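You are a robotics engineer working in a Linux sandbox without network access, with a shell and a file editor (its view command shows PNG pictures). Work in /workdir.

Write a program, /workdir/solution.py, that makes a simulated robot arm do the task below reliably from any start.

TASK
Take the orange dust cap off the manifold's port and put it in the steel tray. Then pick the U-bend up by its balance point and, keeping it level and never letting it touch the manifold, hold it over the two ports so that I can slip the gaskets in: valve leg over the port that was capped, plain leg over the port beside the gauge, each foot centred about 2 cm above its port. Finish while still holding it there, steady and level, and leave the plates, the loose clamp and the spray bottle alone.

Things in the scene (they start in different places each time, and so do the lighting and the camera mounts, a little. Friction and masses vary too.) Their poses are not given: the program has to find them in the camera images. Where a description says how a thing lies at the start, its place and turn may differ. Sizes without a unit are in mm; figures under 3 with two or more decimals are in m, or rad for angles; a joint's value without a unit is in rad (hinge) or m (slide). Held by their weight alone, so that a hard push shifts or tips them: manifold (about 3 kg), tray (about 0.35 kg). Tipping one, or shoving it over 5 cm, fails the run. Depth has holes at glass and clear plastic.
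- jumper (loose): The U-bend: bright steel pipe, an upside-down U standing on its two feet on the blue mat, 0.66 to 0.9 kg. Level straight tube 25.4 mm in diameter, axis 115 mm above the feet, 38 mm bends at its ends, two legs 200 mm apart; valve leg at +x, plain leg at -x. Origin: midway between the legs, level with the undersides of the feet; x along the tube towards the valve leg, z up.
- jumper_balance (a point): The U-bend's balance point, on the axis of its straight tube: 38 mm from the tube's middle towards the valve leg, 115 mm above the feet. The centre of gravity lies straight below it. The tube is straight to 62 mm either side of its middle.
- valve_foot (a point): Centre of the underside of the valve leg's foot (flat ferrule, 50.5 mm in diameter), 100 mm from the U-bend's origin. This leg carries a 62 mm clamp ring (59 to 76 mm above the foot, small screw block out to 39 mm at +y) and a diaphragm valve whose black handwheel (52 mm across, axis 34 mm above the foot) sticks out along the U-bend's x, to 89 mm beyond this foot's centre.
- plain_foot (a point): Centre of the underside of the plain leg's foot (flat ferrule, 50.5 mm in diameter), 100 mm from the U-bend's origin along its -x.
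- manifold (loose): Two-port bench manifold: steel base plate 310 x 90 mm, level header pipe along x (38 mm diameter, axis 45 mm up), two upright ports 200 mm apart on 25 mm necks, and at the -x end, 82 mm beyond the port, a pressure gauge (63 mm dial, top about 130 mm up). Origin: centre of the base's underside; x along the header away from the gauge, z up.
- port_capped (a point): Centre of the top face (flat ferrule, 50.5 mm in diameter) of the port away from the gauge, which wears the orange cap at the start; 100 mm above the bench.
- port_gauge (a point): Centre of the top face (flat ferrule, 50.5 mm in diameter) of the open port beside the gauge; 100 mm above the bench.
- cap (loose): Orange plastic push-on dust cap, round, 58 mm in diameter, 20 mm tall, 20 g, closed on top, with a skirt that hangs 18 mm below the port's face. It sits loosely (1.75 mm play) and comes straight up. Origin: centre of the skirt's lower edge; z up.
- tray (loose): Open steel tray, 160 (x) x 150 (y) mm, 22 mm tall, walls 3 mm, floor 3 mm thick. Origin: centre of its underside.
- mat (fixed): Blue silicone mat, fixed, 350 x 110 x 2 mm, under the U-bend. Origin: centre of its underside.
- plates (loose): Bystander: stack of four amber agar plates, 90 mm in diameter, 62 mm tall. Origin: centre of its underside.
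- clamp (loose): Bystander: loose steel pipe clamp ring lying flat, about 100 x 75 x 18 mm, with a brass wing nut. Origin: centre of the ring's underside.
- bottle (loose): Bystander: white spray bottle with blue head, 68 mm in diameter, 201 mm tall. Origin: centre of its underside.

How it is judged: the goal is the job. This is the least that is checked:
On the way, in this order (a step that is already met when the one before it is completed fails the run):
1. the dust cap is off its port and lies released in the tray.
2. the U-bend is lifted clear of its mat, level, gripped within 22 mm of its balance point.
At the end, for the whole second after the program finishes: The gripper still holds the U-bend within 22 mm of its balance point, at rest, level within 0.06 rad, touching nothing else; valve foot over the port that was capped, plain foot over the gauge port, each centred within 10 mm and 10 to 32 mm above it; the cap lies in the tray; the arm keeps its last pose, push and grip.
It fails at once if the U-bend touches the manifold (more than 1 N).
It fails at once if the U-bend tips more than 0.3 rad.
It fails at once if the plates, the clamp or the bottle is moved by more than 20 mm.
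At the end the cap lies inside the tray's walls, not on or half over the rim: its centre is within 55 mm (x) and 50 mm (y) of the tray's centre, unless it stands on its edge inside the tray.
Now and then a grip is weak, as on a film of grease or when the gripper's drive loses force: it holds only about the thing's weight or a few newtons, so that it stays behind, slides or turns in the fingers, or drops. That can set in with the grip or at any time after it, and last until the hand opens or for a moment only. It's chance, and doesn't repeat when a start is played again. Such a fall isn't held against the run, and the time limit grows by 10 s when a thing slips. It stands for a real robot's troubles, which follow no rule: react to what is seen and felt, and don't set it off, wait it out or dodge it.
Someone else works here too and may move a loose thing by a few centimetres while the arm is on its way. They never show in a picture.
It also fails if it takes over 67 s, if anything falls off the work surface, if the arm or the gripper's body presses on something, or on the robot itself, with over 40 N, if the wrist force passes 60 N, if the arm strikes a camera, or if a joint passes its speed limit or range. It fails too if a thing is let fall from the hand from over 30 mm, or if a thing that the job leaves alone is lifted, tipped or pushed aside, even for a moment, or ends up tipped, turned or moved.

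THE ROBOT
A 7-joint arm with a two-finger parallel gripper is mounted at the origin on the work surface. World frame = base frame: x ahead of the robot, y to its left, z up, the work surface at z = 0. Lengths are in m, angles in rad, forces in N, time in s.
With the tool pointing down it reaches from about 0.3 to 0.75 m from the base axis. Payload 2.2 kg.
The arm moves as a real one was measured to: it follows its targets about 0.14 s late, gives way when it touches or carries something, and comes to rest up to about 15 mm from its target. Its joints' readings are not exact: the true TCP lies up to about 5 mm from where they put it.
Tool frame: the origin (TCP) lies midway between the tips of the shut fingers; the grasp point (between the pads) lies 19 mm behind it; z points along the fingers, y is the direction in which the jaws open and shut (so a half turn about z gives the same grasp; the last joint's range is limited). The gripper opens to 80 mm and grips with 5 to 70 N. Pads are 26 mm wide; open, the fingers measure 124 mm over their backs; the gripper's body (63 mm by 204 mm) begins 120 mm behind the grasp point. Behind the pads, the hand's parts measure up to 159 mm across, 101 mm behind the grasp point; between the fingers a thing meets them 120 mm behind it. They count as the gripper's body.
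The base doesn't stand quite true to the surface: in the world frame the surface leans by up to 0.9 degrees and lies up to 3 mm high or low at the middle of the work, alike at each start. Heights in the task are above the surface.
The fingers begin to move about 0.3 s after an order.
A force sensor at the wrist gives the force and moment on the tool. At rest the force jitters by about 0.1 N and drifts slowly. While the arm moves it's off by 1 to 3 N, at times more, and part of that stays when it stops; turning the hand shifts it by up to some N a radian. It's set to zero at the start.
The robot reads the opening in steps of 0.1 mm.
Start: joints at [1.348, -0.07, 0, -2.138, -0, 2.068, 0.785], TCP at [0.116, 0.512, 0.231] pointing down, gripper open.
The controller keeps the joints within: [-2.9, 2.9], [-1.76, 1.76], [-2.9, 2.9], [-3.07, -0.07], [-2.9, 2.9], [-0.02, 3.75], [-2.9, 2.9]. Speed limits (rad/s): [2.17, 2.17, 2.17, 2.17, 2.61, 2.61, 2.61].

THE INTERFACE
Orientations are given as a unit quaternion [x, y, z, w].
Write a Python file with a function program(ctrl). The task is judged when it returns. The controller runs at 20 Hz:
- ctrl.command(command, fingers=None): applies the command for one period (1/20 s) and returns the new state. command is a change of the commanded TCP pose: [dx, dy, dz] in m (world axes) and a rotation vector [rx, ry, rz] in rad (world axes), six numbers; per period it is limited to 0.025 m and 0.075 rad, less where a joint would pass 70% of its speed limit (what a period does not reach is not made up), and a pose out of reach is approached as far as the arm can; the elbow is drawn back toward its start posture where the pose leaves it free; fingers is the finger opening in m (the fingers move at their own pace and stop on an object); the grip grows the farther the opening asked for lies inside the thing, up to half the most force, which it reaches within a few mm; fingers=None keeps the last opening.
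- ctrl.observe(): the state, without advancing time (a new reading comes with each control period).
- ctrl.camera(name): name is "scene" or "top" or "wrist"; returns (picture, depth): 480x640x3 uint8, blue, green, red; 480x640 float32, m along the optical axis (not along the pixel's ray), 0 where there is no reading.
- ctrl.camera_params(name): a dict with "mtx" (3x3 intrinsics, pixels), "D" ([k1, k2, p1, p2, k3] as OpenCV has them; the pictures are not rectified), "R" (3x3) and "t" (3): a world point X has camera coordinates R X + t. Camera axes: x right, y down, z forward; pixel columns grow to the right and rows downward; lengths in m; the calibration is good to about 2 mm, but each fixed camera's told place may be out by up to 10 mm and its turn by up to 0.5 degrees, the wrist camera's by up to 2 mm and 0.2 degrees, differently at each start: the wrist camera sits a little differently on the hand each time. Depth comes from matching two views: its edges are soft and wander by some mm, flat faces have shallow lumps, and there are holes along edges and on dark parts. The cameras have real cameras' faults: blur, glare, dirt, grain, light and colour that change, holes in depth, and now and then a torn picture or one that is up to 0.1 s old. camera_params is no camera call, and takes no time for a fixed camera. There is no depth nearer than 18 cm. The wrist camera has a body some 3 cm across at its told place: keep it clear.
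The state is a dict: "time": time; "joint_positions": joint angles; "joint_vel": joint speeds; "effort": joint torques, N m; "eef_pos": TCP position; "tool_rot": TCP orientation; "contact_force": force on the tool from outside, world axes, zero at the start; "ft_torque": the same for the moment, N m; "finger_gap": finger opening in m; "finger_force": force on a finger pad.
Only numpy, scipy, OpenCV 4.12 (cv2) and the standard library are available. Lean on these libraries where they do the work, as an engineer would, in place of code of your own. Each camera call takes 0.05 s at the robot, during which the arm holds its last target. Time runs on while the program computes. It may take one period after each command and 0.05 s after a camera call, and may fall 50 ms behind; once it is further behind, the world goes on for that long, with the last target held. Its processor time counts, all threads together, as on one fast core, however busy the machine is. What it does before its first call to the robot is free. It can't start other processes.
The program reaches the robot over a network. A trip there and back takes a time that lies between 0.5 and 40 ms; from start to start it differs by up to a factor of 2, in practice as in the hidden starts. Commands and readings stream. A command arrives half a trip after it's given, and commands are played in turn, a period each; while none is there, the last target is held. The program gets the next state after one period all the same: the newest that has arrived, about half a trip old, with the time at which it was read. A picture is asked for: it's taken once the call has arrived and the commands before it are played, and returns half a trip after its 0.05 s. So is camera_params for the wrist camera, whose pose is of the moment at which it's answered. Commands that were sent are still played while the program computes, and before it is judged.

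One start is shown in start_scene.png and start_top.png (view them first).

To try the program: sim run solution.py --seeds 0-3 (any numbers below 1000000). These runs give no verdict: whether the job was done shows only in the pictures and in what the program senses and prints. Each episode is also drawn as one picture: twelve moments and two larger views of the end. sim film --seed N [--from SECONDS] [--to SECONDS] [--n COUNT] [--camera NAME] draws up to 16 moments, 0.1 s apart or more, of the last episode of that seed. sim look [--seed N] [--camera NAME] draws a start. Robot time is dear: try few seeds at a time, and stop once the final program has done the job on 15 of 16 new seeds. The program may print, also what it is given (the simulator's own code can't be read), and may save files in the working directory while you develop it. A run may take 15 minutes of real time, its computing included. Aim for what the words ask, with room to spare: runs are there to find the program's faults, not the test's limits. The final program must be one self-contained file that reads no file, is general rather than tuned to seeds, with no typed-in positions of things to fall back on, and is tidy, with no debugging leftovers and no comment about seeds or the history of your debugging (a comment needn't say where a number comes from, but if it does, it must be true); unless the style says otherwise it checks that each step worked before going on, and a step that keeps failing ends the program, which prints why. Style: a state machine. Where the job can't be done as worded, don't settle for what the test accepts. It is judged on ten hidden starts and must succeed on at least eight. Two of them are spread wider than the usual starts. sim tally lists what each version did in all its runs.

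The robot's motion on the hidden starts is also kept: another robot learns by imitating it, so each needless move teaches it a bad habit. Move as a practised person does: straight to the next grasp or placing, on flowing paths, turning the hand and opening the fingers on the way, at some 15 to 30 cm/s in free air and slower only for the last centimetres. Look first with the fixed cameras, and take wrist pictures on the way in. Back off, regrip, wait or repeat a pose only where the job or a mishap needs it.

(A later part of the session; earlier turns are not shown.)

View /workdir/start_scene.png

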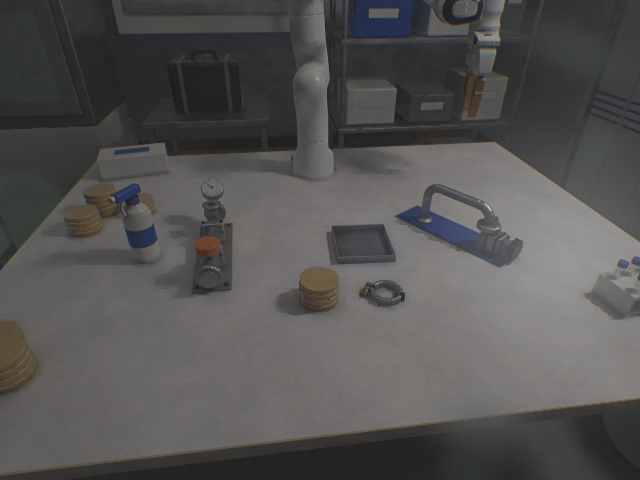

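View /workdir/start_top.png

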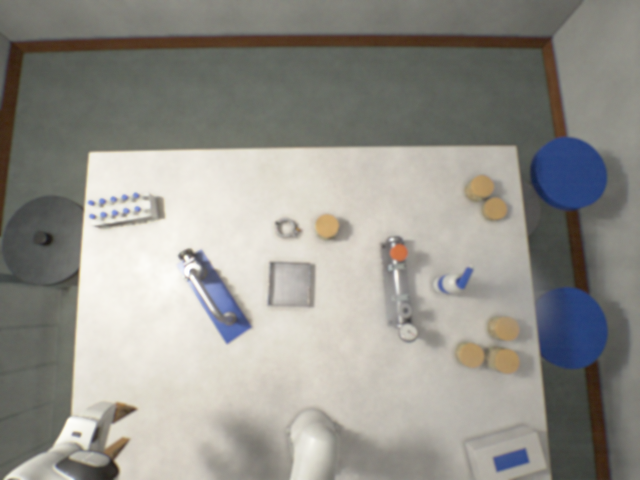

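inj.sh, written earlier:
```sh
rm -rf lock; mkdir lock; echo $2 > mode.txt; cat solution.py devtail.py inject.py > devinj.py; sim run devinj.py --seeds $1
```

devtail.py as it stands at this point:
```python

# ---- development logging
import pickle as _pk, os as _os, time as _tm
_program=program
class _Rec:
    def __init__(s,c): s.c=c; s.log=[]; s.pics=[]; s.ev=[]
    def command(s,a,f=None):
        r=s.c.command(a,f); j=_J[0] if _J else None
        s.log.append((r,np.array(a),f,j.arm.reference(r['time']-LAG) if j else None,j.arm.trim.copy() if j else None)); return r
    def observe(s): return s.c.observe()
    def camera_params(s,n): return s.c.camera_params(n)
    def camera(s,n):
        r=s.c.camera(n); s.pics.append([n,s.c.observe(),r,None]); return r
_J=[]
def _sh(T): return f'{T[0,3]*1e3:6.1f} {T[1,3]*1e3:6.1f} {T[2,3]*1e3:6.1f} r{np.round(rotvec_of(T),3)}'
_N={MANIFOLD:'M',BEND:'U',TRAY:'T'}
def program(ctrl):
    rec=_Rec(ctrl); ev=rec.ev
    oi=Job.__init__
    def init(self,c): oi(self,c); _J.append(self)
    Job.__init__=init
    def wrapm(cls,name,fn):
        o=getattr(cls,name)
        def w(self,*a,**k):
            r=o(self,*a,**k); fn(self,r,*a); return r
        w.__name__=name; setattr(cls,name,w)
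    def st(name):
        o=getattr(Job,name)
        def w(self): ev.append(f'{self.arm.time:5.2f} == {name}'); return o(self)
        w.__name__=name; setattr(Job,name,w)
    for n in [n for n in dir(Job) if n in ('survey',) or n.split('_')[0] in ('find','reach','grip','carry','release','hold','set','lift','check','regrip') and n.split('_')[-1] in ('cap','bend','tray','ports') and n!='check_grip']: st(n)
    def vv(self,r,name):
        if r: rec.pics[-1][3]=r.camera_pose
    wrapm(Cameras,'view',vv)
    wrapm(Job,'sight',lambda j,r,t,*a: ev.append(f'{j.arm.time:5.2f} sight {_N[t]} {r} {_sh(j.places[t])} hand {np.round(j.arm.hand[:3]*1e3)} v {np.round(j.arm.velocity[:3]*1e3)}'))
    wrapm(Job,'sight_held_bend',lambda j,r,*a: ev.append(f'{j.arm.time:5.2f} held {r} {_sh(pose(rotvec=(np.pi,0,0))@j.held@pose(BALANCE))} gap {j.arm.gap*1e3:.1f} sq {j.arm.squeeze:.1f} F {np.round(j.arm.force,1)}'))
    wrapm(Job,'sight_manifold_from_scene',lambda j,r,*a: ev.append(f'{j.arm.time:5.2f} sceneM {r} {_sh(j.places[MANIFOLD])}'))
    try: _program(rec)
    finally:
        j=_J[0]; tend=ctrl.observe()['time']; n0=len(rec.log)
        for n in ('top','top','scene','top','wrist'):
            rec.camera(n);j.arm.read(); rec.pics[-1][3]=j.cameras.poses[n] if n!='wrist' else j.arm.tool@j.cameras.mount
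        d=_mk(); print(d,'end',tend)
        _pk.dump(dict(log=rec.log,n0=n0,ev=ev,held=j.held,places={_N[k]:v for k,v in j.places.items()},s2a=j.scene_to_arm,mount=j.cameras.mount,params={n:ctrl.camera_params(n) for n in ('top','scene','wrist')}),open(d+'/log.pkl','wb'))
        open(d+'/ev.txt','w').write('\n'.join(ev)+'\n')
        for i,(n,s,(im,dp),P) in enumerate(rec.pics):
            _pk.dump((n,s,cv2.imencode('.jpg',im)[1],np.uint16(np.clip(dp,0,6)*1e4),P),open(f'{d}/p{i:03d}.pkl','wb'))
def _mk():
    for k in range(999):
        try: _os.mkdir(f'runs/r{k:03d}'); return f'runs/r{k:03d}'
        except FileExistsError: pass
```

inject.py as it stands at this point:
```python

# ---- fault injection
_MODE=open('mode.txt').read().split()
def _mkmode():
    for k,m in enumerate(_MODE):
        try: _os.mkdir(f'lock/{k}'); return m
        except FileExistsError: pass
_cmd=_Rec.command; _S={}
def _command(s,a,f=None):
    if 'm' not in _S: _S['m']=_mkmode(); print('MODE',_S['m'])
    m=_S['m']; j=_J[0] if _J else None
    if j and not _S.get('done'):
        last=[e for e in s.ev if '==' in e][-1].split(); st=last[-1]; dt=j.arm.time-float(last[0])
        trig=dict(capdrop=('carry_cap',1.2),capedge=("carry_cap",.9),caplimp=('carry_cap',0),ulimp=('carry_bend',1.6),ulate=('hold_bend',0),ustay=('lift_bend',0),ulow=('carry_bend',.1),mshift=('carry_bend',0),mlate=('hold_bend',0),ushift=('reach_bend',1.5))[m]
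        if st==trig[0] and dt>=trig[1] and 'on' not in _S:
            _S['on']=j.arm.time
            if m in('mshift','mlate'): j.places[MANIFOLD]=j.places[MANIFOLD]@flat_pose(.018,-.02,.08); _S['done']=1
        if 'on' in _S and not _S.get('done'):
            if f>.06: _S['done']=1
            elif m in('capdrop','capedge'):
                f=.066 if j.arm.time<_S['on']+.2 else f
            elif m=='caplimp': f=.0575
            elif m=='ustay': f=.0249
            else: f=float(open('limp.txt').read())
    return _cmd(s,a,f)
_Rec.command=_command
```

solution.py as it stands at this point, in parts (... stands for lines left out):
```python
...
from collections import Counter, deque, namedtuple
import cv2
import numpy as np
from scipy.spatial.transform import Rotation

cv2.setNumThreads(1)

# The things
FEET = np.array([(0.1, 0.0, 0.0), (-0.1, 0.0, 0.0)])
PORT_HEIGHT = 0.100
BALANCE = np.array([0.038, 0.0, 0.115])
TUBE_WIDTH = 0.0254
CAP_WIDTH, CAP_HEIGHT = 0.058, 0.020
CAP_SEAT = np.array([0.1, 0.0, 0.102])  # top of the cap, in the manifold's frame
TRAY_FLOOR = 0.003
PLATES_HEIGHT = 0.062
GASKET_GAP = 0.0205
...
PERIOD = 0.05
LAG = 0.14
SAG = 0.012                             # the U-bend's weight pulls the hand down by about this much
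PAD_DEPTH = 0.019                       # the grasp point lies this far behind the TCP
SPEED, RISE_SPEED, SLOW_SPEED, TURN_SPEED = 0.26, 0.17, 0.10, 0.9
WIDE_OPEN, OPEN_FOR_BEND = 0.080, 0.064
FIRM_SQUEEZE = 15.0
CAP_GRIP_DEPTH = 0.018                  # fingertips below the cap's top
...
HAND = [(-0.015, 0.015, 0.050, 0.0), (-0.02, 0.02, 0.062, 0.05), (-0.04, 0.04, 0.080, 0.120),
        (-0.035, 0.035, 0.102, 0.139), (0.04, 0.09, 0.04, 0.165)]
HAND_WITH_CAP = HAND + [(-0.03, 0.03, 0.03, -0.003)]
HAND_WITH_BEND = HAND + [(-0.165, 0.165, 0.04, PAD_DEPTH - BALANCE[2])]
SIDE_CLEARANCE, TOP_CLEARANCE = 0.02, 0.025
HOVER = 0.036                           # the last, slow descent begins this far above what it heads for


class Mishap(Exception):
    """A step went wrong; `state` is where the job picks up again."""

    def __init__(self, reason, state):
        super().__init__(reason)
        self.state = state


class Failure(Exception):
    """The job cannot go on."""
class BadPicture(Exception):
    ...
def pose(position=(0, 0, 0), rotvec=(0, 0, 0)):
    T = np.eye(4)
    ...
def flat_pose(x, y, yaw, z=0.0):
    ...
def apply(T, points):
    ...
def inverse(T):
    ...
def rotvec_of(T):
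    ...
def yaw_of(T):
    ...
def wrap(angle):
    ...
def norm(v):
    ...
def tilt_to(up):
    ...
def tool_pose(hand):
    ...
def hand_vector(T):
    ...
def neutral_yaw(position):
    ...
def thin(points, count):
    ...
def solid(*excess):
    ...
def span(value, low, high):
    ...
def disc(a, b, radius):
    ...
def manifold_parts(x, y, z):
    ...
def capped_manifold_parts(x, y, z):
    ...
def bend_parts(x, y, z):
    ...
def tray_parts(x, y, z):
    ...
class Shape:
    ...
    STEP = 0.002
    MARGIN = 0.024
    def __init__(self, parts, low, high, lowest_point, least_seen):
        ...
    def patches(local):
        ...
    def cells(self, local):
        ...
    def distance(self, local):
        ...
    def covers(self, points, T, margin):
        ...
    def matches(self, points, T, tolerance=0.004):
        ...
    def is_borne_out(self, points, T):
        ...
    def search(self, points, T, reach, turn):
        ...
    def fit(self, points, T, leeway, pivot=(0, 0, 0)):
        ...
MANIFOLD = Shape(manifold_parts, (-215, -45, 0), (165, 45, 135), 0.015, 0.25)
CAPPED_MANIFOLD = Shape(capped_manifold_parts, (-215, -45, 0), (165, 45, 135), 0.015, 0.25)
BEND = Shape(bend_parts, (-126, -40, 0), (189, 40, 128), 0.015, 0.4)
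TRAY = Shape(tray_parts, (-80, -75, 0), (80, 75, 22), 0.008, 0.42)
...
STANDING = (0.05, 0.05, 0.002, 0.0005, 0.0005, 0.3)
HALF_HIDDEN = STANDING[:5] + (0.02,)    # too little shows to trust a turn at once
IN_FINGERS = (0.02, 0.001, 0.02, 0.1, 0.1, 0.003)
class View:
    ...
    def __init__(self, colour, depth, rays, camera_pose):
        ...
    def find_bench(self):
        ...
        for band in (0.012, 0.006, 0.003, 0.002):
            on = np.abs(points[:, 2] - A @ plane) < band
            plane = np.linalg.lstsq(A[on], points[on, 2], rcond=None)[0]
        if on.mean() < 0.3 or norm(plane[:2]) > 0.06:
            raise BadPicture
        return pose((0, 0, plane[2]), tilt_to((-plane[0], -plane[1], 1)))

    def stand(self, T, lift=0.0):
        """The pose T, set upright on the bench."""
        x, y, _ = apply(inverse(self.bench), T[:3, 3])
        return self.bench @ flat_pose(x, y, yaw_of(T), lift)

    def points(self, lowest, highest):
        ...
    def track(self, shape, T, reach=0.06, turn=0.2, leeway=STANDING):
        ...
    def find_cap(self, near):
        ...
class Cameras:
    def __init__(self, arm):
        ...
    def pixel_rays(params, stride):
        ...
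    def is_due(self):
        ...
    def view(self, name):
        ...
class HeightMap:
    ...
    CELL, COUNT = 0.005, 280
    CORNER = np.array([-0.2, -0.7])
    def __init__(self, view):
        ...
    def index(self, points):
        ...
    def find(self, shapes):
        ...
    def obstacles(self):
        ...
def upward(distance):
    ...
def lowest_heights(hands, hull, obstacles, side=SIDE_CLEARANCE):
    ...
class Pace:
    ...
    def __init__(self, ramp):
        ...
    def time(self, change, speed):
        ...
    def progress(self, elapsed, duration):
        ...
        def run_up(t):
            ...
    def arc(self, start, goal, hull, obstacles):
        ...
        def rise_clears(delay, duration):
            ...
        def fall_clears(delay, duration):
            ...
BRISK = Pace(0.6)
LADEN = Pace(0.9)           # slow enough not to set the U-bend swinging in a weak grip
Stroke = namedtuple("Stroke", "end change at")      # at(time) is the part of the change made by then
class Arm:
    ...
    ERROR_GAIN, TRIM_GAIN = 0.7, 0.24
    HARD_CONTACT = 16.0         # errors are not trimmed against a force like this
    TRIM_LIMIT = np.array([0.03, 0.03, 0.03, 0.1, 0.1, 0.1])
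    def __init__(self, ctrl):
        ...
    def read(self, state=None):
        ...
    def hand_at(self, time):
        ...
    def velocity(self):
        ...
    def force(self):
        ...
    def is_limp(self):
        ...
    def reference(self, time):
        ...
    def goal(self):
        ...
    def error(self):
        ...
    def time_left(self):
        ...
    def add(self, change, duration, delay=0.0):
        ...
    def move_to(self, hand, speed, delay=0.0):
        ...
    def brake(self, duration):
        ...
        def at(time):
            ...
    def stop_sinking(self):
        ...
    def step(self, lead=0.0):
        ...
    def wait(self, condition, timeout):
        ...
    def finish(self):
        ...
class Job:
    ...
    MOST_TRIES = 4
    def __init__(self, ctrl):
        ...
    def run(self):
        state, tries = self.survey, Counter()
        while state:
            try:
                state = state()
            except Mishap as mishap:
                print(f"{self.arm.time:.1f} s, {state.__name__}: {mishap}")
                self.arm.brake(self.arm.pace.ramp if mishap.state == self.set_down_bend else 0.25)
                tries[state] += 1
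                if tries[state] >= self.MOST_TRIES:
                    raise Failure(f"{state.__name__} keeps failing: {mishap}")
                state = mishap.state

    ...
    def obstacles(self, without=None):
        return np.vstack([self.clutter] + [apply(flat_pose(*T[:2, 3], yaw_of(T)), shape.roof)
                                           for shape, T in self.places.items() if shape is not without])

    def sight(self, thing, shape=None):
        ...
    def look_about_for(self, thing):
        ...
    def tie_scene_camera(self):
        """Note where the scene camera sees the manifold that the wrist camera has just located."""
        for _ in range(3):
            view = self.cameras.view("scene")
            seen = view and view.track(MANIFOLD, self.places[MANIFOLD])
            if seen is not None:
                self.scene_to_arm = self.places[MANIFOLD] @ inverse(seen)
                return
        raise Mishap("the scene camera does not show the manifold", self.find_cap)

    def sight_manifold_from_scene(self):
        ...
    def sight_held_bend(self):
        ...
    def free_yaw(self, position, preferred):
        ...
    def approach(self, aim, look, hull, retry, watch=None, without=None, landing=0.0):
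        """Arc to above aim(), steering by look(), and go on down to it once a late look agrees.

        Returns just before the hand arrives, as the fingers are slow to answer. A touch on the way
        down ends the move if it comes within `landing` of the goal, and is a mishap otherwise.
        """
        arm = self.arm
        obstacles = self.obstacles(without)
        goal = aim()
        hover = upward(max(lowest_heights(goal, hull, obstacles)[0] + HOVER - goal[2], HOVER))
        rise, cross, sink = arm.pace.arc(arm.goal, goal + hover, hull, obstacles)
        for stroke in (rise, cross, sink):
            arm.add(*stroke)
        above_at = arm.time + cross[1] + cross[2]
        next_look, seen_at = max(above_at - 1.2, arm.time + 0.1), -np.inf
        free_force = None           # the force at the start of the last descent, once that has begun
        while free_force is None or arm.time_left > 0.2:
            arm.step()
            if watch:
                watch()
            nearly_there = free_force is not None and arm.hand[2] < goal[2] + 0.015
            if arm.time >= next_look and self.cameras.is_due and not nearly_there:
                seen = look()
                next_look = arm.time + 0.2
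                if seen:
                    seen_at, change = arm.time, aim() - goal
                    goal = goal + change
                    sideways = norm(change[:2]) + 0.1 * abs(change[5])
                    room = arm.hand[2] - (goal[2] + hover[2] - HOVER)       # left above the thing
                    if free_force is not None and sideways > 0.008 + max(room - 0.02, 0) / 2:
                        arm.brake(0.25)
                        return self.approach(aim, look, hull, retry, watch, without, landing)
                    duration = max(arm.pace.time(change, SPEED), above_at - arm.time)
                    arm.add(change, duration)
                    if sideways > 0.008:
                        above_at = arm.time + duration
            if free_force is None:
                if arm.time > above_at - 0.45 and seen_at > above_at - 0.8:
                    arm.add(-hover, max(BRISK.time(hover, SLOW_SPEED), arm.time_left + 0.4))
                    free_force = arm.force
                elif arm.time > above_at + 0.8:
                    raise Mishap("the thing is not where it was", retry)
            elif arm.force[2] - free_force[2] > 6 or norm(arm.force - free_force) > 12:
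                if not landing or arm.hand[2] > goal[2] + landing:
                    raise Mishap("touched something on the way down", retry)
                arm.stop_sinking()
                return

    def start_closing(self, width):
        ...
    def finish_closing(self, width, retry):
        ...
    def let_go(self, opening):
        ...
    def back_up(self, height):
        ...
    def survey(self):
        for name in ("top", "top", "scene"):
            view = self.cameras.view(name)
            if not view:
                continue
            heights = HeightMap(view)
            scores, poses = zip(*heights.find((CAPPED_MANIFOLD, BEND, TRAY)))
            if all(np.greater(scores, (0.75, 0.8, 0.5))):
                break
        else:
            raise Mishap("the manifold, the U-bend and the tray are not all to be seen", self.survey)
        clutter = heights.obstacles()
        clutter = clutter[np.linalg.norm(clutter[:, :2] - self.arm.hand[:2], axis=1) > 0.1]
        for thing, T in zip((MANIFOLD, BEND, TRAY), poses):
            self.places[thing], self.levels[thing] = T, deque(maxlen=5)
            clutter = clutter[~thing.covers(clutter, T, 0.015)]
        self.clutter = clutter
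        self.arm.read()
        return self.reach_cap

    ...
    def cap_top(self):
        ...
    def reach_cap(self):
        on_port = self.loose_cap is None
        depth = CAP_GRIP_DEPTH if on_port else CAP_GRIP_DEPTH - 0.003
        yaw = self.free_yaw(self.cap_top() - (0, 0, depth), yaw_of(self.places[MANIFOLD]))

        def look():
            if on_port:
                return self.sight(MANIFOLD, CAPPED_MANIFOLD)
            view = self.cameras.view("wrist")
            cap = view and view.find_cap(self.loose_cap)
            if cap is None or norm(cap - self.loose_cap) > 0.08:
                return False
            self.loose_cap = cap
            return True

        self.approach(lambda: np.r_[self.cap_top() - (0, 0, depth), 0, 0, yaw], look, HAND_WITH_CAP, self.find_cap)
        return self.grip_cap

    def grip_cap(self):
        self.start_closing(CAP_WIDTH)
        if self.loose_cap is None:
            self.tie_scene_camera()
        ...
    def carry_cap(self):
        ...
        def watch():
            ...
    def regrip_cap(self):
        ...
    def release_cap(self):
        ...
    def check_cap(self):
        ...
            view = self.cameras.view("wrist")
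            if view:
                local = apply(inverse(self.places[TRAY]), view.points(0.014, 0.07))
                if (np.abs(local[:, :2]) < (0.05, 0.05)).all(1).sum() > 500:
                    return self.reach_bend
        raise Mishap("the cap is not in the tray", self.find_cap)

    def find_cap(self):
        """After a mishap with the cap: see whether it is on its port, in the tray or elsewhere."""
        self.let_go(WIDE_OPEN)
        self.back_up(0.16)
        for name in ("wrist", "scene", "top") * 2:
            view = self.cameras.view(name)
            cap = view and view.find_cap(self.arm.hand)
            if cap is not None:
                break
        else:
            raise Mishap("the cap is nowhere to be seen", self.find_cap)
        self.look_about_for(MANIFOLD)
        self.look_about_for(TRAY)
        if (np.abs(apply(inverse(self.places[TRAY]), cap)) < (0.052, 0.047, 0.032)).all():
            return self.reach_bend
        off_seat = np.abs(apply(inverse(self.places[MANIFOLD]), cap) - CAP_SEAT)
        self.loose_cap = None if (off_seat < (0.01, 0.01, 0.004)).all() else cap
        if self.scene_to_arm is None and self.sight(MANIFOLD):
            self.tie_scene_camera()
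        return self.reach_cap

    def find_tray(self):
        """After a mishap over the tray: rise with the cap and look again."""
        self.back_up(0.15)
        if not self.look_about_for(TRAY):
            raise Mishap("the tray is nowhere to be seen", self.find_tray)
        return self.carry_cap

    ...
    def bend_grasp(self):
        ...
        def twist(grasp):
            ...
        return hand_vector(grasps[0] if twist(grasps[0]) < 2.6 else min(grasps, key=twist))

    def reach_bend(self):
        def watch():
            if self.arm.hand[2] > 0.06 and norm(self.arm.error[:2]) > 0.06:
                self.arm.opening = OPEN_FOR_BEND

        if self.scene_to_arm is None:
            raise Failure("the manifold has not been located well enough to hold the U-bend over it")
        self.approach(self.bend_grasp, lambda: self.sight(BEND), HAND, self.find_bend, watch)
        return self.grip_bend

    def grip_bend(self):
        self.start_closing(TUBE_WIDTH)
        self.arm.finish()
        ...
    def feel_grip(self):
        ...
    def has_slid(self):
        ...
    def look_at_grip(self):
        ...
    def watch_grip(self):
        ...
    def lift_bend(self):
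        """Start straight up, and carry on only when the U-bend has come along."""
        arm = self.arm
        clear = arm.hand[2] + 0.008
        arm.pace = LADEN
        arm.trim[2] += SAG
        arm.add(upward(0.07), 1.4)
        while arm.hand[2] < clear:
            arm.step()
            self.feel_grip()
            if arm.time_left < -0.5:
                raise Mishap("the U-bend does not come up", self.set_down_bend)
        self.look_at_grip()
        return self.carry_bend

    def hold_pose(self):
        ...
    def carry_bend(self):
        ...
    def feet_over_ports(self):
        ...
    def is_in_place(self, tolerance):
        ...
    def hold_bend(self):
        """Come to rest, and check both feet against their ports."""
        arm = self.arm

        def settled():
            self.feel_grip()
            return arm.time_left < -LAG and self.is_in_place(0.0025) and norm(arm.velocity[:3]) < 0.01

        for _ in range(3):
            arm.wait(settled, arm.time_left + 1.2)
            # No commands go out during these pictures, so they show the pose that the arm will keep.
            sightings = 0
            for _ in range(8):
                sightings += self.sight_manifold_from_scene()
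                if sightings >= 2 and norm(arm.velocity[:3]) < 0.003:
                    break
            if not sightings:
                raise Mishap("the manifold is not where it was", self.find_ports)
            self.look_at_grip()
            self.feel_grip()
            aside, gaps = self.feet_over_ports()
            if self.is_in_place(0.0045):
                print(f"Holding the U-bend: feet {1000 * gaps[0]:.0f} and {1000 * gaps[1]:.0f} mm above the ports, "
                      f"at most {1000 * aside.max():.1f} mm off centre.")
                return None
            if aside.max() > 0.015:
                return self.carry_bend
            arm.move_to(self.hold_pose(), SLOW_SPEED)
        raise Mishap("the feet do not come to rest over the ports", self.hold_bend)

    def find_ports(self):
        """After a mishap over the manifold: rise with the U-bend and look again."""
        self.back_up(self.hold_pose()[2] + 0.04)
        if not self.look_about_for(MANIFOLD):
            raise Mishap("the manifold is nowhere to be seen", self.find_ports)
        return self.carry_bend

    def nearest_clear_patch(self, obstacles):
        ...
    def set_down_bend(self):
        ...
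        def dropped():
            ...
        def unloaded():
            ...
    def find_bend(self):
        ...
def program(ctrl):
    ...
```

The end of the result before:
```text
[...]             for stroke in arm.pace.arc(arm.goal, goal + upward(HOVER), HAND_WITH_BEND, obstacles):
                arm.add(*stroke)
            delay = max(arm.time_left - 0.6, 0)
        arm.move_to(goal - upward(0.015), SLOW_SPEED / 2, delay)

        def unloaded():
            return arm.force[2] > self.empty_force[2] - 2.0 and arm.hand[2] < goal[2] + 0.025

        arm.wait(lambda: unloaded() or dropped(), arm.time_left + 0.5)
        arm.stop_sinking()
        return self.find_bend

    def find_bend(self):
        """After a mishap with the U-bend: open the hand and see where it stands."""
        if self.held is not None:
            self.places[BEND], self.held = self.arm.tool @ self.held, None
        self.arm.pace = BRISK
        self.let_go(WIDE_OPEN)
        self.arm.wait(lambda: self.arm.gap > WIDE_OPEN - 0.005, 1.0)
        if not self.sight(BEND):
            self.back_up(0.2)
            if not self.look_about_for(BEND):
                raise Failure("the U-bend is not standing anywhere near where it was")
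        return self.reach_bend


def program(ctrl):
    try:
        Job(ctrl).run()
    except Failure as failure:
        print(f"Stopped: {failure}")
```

```bash
cd /workdir; python3 - <<'E'
s=open('solution.py').read()
def rep(a,b):
    global s
    assert s.count(a)==1,(s.count(a),a); s=s.replace(a,b)
rep('''`state` is where the job picks up again."""

    def __init__(self, reason, state):''','''`state` is where the job picks up again, by default with the same step."""

    def __init__(self, reason, state=None):''')
rep("state = mishap.state\n","state = mishap.state or state\n")
rep("""                        arm.brake(0.25)
                        return self.approach(aim, look, hull, retry, watch, without, landing)
""","""                        raise Mishap("the thing has just moved")
""")
rep("                return self.carry_bend\n            arm.move_to","                raise Mishap(\"the manifold has just moved\", self.carry_bend)\n            arm.move_to")
rep('to be seen", self.survey)','to be seen")')
rep('cap is nowhere to be seen", self.find_cap)','cap is nowhere to be seen")')
rep('tray is nowhere to be seen", self.find_tray)','tray is nowhere to be seen")')
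rep('''nowhere to be seen", self.find_ports)
''','''nowhere to be seen")
        self.manifold_moved = True
''')
rep('over the ports", self.hold_bend)','over the ports")')
rep('does not show the manifold", self.find_cap)','does not show the manifold", self.find_manifold)')
rep("        self.look_about_for(MANIFOLD)\n        self.look_about_for(TRAY)","        self.look_about_for(TRAY)")
rep("""        if self.scene_to_arm is None and self.sight(MANIFOLD):
            self.tie_scene_camera()
""","")
rep("""        if self.scene_to_arm is None:
            raise Failure("the manifold has not been located well enough to hold the U-bend over it")
""","")
rep("look, HAND_WITH_CAP, self.find_cap)","look, HAND_WITH_CAP,\n                      self.find_manifold if on_port else self.find_cap)")
rep("    def find_cap(self):",'''    def find_manifold(self):
        """After a mishap on the way to the capped port: rise and look again."""
        self.let_go(WIDE_OPEN)
        self.back_up(0.16)
        if not self.look_about_for(MANIFOLD):
            raise Mishap("the manifold is nowhere to be seen")
        return self.reach_cap

    def find_cap(self):''')
rep("def stand(self, T, lift=0.0):","def stand(self, T):");rep("yaw_of(T), lift)","yaw_of(T))")
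rep("0.0, 0.0), (-0.1, 0.0, 0.0)])\n","0.0, 0.0), (-0.1, 0.0, 0.0)])     # also where the ports are, seen from above\n")
open('solution.py','w').write(s)
d=open('devtail.py').read().replace("'tray','ports')","'tray','ports','manifold')");open('devtail.py','w').write(d)
d=open('inject.py').read()
d=d.replace("ushift=('reach_bend',1.5))","ushift=('reach_bend',1.5),mfar=('reach_cap',0))")
d=d.replace("        if 'on' in _S and not","            if m=='mfar':\n                for k in (MANIFOLD,TRAY,BEND): j.places[k]=j.places[k]@flat_pose(.02,.1,.3)\n                _S['done']=1\n        if 'on' in _S and not")
open('inject.py','w').write(d)
E
sed -n '/^class Arm/,/def start_closing/p' solution.py; sh inj.sh 21-24 "capedge mlate ulow mfar"; python3 an.py final 21 24
```

```text
class Arm:
    """Follows the sum of the strokes it is given, and trims away the arm's droop and friction."""
    ERROR_GAIN, TRIM_GAIN = 0.7, 0.24
    HARD_CONTACT = 16.0         # errors are not trimmed against a force like this
    TRIM_LIMIT = np.array([0.03, 0.03, 0.03, 0.1, 0.1, 0.1])

    def __init__(self, ctrl):
        self.ctrl = ctrl
        self.history = deque(maxlen=12)
        self.limp_readings = 0
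        self.read()
        self.origin = self.hand.copy()
        self.sent = self.hand.copy()
        self.trim = np.zeros(6)
        self.trimming = True
        self.strokes = []
        self.pace = BRISK
        self.opening = WIDE_OPEN

    def read(self, state=None):
        state = state or self.ctrl.observe()
        self.time, self.gap, self.squeeze = state["time"], state["finger_gap"], state["finger_force"]
        self.tool = pose(state["eef_pos"], Rotation.from_quat(state["tool_rot"]).as_rotvec())
        self.hand = hand_vector(self.tool)
        if not self.history or self.time > self.history[-1][0]:
            self.history.append((self.time, self.hand, np.array(state["contact_force"])))
            self.limp_readings = self.limp_readings + 1 if self.squeeze < FIRM_SQUEEZE else 0

    def hand_at(self, time):
        times, hands, _ = zip(*self.history)
        return np.array([np.interp(time, times, values) for values in np.transpose(hands)])

    @property
    def velocity(self):
        return (self.hand - self.hand_at(self.time - 0.15)) / 0.15

    @property
    def force(self):
        return np.mean([force for _, _, force in list(self.history)[-3:]], 0)

    @property
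    def is_limp(self):
        return self.limp_readings >= 2

    def reference(self, time):
        return self.origin + sum(stroke.at(time) for stroke in self.strokes)

    @property
    def goal(self):
        return self.origin + sum(stroke.change for stroke in self.strokes)

    @property
    def error(self):
        return self.goal - self.hand

    @property
    def time_left(self):
        return max((stroke.end for stroke in self.strokes), default=0.0) - self.time

    def add(self, change, duration, delay=0.0):
        start, pace = self.time + delay, self.pace
        self.strokes.append(Stroke(start + duration, change, lambda t: change * pace.progress(t - start, duration)))

    def move_to(self, hand, speed, delay=0.0):
        change = hand - self.goal
        self.add(change, self.pace.time(change, speed), delay)

    def brake(self, duration):
        """Come to rest on the planned path, by letting its clock run down."""
        start, strokes = self.time, self.strokes

        def at(time):
            t = min(time - start, duration)
            clock = start + (t if t < 0 else (t + duration / np.pi * np.sin(np.pi * t / duration)) / 2)
            return sum((stroke.at(clock) for stroke in strokes), np.zeros(6))

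        self.strokes = [Stroke(start + duration, at(start + duration), at)]

    def stop_sinking(self):
        """Stay at the height at which something was touched."""
        self.brake(0.1)
        self.add(upward(self.hand[2] - self.goal[2]), 0.2)

    def step(self, lead=0.0):
        """One control period."""
        self.read()
        self.origin = self.origin + sum(stroke.change for stroke in self.strokes if stroke.end < self.time - 1)
        self.strokes = [stroke for stroke in self.strokes if stroke.end >= self.time - 1]
        error = np.zeros(6)
        if self.trimming and norm(self.force) < self.HARD_CONTACT:
            expected = self.reference(self.time - LAG)
            error = expected - self.hand
            # An error along the path may be no more than a slightly different lag.
            sweep = (self.reference(self.time - LAG + 0.04) - expected)[:3]
            error[:3] -= sweep * np.clip(error[:3] @ sweep / max(sweep @ sweep, 1e-12), -1, 1)
            # The arm is heavy about its base axis and would ring there at full gain.
            around = np.array([-self.hand[1], self.hand[0]]) / norm(self.hand[:2])
            error[:2] -= 0.45 * around * (error[:2] @ around)
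            self.trim = np.clip(self.trim + self.TRIM_GAIN * error, -self.TRIM_LIMIT, self.TRIM_LIMIT)
        change = self.reference(self.time + PERIOD + lead) + self.trim + self.ERROR_GAIN * error - self.sent
        change /= max(1, norm(change[:3]) / 0.022, norm(change[3:]) / 0.07)
        turn = rotvec_of(tool_pose(self.sent + change) @ inverse(tool_pose(self.sent)))
        self.sent = self.sent + change
        self.read(self.ctrl.command(np.r_[change[:3], turn], self.opening))

    def wait(self, condition, timeout):
        """Keep stepping until the condition holds; returns whether it did."""
        deadline = self.time + timeout
        while not condition():
            if self.time > deadline:
                return False
            self.step()
        return True

    def finish(self):
        self.wait(lambda: self.time_left < -LAG, 10.0)


# ---------------------------------------------------------------- the job

class Job:
    """Each state is a method that returns the next state, or raises Mishap to name the one that recovers."""
    MOST_TRIES = 4

    def __init__(self, ctrl):
        self.arm = Arm(ctrl)
        self.cameras = Cameras(self.arm)
        self.places = {}            # shape -> pose, in the frame of the arm's readings
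        self.levels = {}            # shape -> heights of its underside in the latest sightings
        self.in_doubt = False       # whether the latest sighting was set aside as possibly stale
        self.clutter = None         # points on top of everything else
        self.loose_cap = None       # top of the cap, if it has come to lie elsewhere than on its port
        self.cap_grasp = None       # the hand vector at which the cap was gripped
        self.scene_to_arm = None    # carries the manifold's pose in the scene camera over to the arm's frame
        self.manifold_moved = False     # since the wrist camera located it
        self.held = None            # the U-bend's pose in the tool frame
        self.held_at_first = None
        self.held_seen_at = None
        self.empty_force = None     # the wrist's reading just before the U-bend was gripped

    def run(self):
        state, tries = self.survey, Counter()
        while state:
            try:
                state = state()
            except Mishap as mishap:
                print(f"{self.arm.time:.1f} s, {state.__name__}: {mishap}")
                self.arm.brake(self.arm.pace.ramp if mishap.state == self.set_down_bend else 0.25)
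                tries[state] += 1
                if tries[state] >= self.MOST_TRIES:
                    raise Failure(f"{state.__name__} keeps failing: {mishap}")
                state = mishap.state or state

    # ---- seeing

    def obstacles(self, without=None):
        return np.vstack([self.clutter] + [apply(flat_pose(*T[:2, 3], yaw_of(T)), shape.roof)
                                           for shape, T in self.places.items() if shape is not without])

    def sight(self, thing, shape=None):
        """Update a standing thing's pose from a wrist picture; returns whether it was seen."""
        view = self.cameras.view("wrist")
        seen = view and view.track(shape or thing, self.places[thing])
        if seen is None:
            return False
        # A stale picture shows things shifted along the hand's motion: such a shift must be seen twice.
        sweep, shift = 0.12 * self.arm.velocity[:2], seen[:2, 3] - self.places[thing][:2, 3]
        looks_stale = 0.004 < norm(shift) < norm(sweep) and shift @ sweep > 0.8 * norm(shift) * norm(sweep)
        self.in_doubt = looks_stale and bool(self.levels[thing]) and not self.in_doubt
        if self.in_doubt:
            return False
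        self.levels[thing].append(seen[2, 3])
        seen[2, 3] = np.median(self.levels[thing])
        self.places[thing] = seen
        return True

    def look_about_for(self, thing):
        """Search widely, with every camera, for a thing that is not where it was."""
        for name in ("wrist", "scene", "top") * 2:
            view = self.cameras.view(name)
            if not view:
                continue
            seen = view.track(thing, self.places[thing], reach=0.12, turn=0.6)
            if seen is None and name != "wrist":
                seen = view.track(thing, HeightMap(view).find([thing])[0][1])
            if seen is not None:
                self.places[thing] = seen
                self.arm.read()
                return True
        self.arm.read()
        return False

    def tie_scene_camera(self):
        """Note where the scene camera sees the manifold that the wrist camera has just located."""
        for _ in range(3):
            view = self.cameras.view("scene")
            seen = view and view.track(MANIFOLD, self.places[MANIFOLD])
            if seen is not None:
                self.scene_to_arm = self.places[MANIFOLD] @ inverse(seen)
                return
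        raise Mishap("the scene camera does not show the manifold", self.find_manifold)

    def sight_manifold_from_scene(self):
        """Watch the manifold beneath the U-bend; the wrist camera's finer fix stands unless it has moved."""
        view = self.cameras.view("scene")
        seen = view and view.track(MANIFOLD, inverse(self.scene_to_arm) @ self.places[MANIFOLD], leeway=HALF_HIDDEN)
        if seen is None:
            return False
        seen = self.scene_to_arm @ seen
        shifts = np.linalg.norm(apply(seen, FEET) - apply(self.places[MANIFOLD], FEET), axis=1)
        self.manifold_moved |= shifts.max() > 0.005
        if self.manifold_moved:
            self.places[MANIFOLD] = seen
        return True

    def sight_held_bend(self):
        """Update the U-bend's pose in the fingers from a wrist picture; returns whether it was seen."""
        view = self.cameras.view("wrist")
        if not view:
            return False
        points = apply(self.cameras.mount @ inverse(view.camera_pose), thin(view.points(0.015, 0.5), 6000))
        points = thin(points[BEND.covers(points, self.held, 0.02)], 1200)
        for slide in (0.0, 0.012, 0.024):
            seen = BEND.fit(points, pose((0, 0, slide)) @ self.held, IN_FINGERS, BALANCE)
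            if BEND.matches(points, seen).sum() > max(200, 0.85 * BEND.covers(points, seen, 0.004).sum()):
                self.held, self.held_seen_at = seen, self.arm.time
                return True
        return False

    # ---- moving

    def free_yaw(self, position, preferred):
        """The yaw nearest to the preferred one at which the hand's wide parts have room."""
        middle = neutral_yaw(position)
        yaws = middle + wrap(preferred - middle) + np.arange(-1.6, 1.61, 0.1)
        yaws = yaws[np.abs(yaws - middle) < 2.5]
        hands = np.c_[np.tile(np.r_[position, 0, 0], (len(yaws), 1)), yaws]
        obstacles = self.obstacles()
        obstacles = obstacles[np.linalg.norm(obstacles[:, :2] - position[:2], axis=1) > CAP_WIDTH / 2 + 0.01]
        crowding = sum(np.maximum(lowest_heights(hands, HAND, obstacles, side) + 0.012 - position[2], 0)
                       for side in (0.0, 0.015, 0.03))
        return yaws[np.argmin(np.abs(wrap(yaws - preferred)) + 100 * crowding)]

    def approach(self, aim, look, hull, retry, watch=None, without=None, landing=0.0):
        """Arc to above aim(), steering by look(), and go on down to it once a late look agrees.

        Returns just before the hand arrives, as the fingers are slow to answer. A touch on the way
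        down ends the move if it comes within `landing` of the goal, and is a mishap otherwise.
        """
        arm = self.arm
        obstacles = self.obstacles(without)
        goal = aim()
        hover = upward(max(lowest_heights(goal, hull, obstacles)[0] + HOVER - goal[2], HOVER))
        rise, cross, sink = arm.pace.arc(arm.goal, goal + hover, hull, obstacles)
        for stroke in (rise, cross, sink):
            arm.add(*stroke)
        above_at = arm.time + cross[1] + cross[2]
        next_look, seen_at = max(above_at - 1.2, arm.time + 0.1), -np.inf
        free_force = None           # the force at the start of the last descent, once that has begun
        while free_force is None or arm.time_left > 0.2:
            arm.step()
            if watch:
                watch()
            nearly_there = free_force is not None and arm.hand[2] < goal[2] + 0.015
            if arm.time >= next_look and self.cameras.is_due and not nearly_there:
                seen = look()
                next_look = arm.time + 0.2
                if seen:
                    seen_at, change = arm.time, aim() - goal
                    goal = goal + change
                    sideways = norm(change[:2]) + 0.1 * abs(change[5])
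                    room = arm.hand[2] - (goal[2] + hover[2] - HOVER)       # left above the thing
                    if free_force is not None and sideways > 0.008 + max(room - 0.02, 0) / 2:
                        raise Mishap("the thing has just moved")
                    duration = max(arm.pace.time(change, SPEED), above_at - arm.time)
                    arm.add(change, duration)
                    if sideways > 0.008:
                        above_at = arm.time + duration
            if free_force is None:
                if arm.time > above_at - 0.45 and seen_at > above_at - 0.8:
                    arm.add(-hover, max(BRISK.time(hover, SLOW_SPEED), arm.time_left + 0.4))
                    free_force = arm.force
                elif arm.time > above_at + 0.8:
                    raise Mishap("the thing is not where it was", retry)
            elif arm.force[2] - free_force[2] > 6 or norm(arm.force - free_force) > 12:
                if not landing or arm.hand[2] > goal[2] + landing:
                    raise Mishap("touched something on the way down", retry)
                arm.stop_sinking()
                return

    def start_closing(self, width):
seed 21: ran (28.9 s, 0.46 s of it while the program computed)
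  peaks (forces smoothed over 0.04 s; joint_speed as a share of its limit): {'wrist_N': 9.84, 'joint_speed': 0.47}
  printed:
    MODE mfar
    10.0 s, carry_cap: the thing is not where it was
    17.0 s, reach_bend: the thing is not where it was
    Holding the U-bend: feet 21 and 21 mm above the ports, at most 2.8 mm off centre.
    runs/r024 end 27.1667
seed 22: ran (26.43 s, 0.27 s of it while the program computed)
  peaks (forces smoothed over 0.04 s; joint_speed as a share of its limit): {'wrist_N': 7.88, 'joint_speed': 0.36}
  printed:
    MODE ulow
    13.8 s, carry_bend: the grip has gone limp
    Holding the U-bend: feet 19 and 18 mm above the ports, at most 1.7 mm off centre.
    runs/r023 end 24.75
seed 23: ran (19.08 s, 0.38 s of it while the program computed)
  peaks (forces smoothed over 0.04 s; joint_speed as a share of its limit): {'wrist_N': 9.44, 'joint_speed': 0.36}; upsets: ['tray was moved 27 mm at 3.0 s']
  printed:
    MODE mlate
    Holding the U-bend: feet 19 and 19 mm above the ports, at most 3.7 mm off centre.
    runs/r022 end 17.4167
seed 24: ran (20.13 s, 0.37 s of it while the program computed)
  peaks (forces smoothed over 0.04 s; joint_speed as a share of its limit): {'wrist_N': 8.6, 'joint_speed': 0.41}; upsets: ['tray was moved 35 mm at 3.1 s']
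  printed:
    MODE capedge
    7.6 s, carry_cap: the cap slipped from the fingers
    Holding the U-bend: feet 20 and 19 mm above the ports, at most 1.6 mm off centre.
    runs/r021 end 18.4667
seed 21 drawn, picture: /workdir/pics/film_39_21.png
seed 22 drawn, picture: /workdir/pics/film_39_22.png
seed 23 drawn, picture: /workdir/pics/film_39_23.png
seed 24 drawn, picture: /workdir/pics/film_39_24.png
4 run
r21 own [ 1.6  0.1 20.1  1.6 -0.1 19.3] tilt 0.004 scene [ 2.4 -2.2 19.9  2.5 -5.8 14.8] tilt 0.039 wristz [20.8 20. ] drift 0.1
r22 own [ 0.3  1.7 19.4  0.3  3.7 19.2] tilt 0.012 scene [ 0.8 -0.5 16.6  0.8 -1.6 13.8] tilt 0.031 wristz [18.1 17.8] drift 0.1
r23 own [ 1.7  0.1 18.6  1.7 -0.1 18.3] tilt 0.010 scene [ 0.9 -3.6 20.3  1.  -2.9 17.4] tilt 0.055 wristz [19.1 18.8] drift 0.2
r24 own [ 2.7  1.1 21.1  2.7 -0.9 20.8] tilt 0.013 scene [ 3.5  6.3 21.2  3.5  5.2 19.4] tilt 0.032 wristz [21.5 21.2] drift 0.1
```

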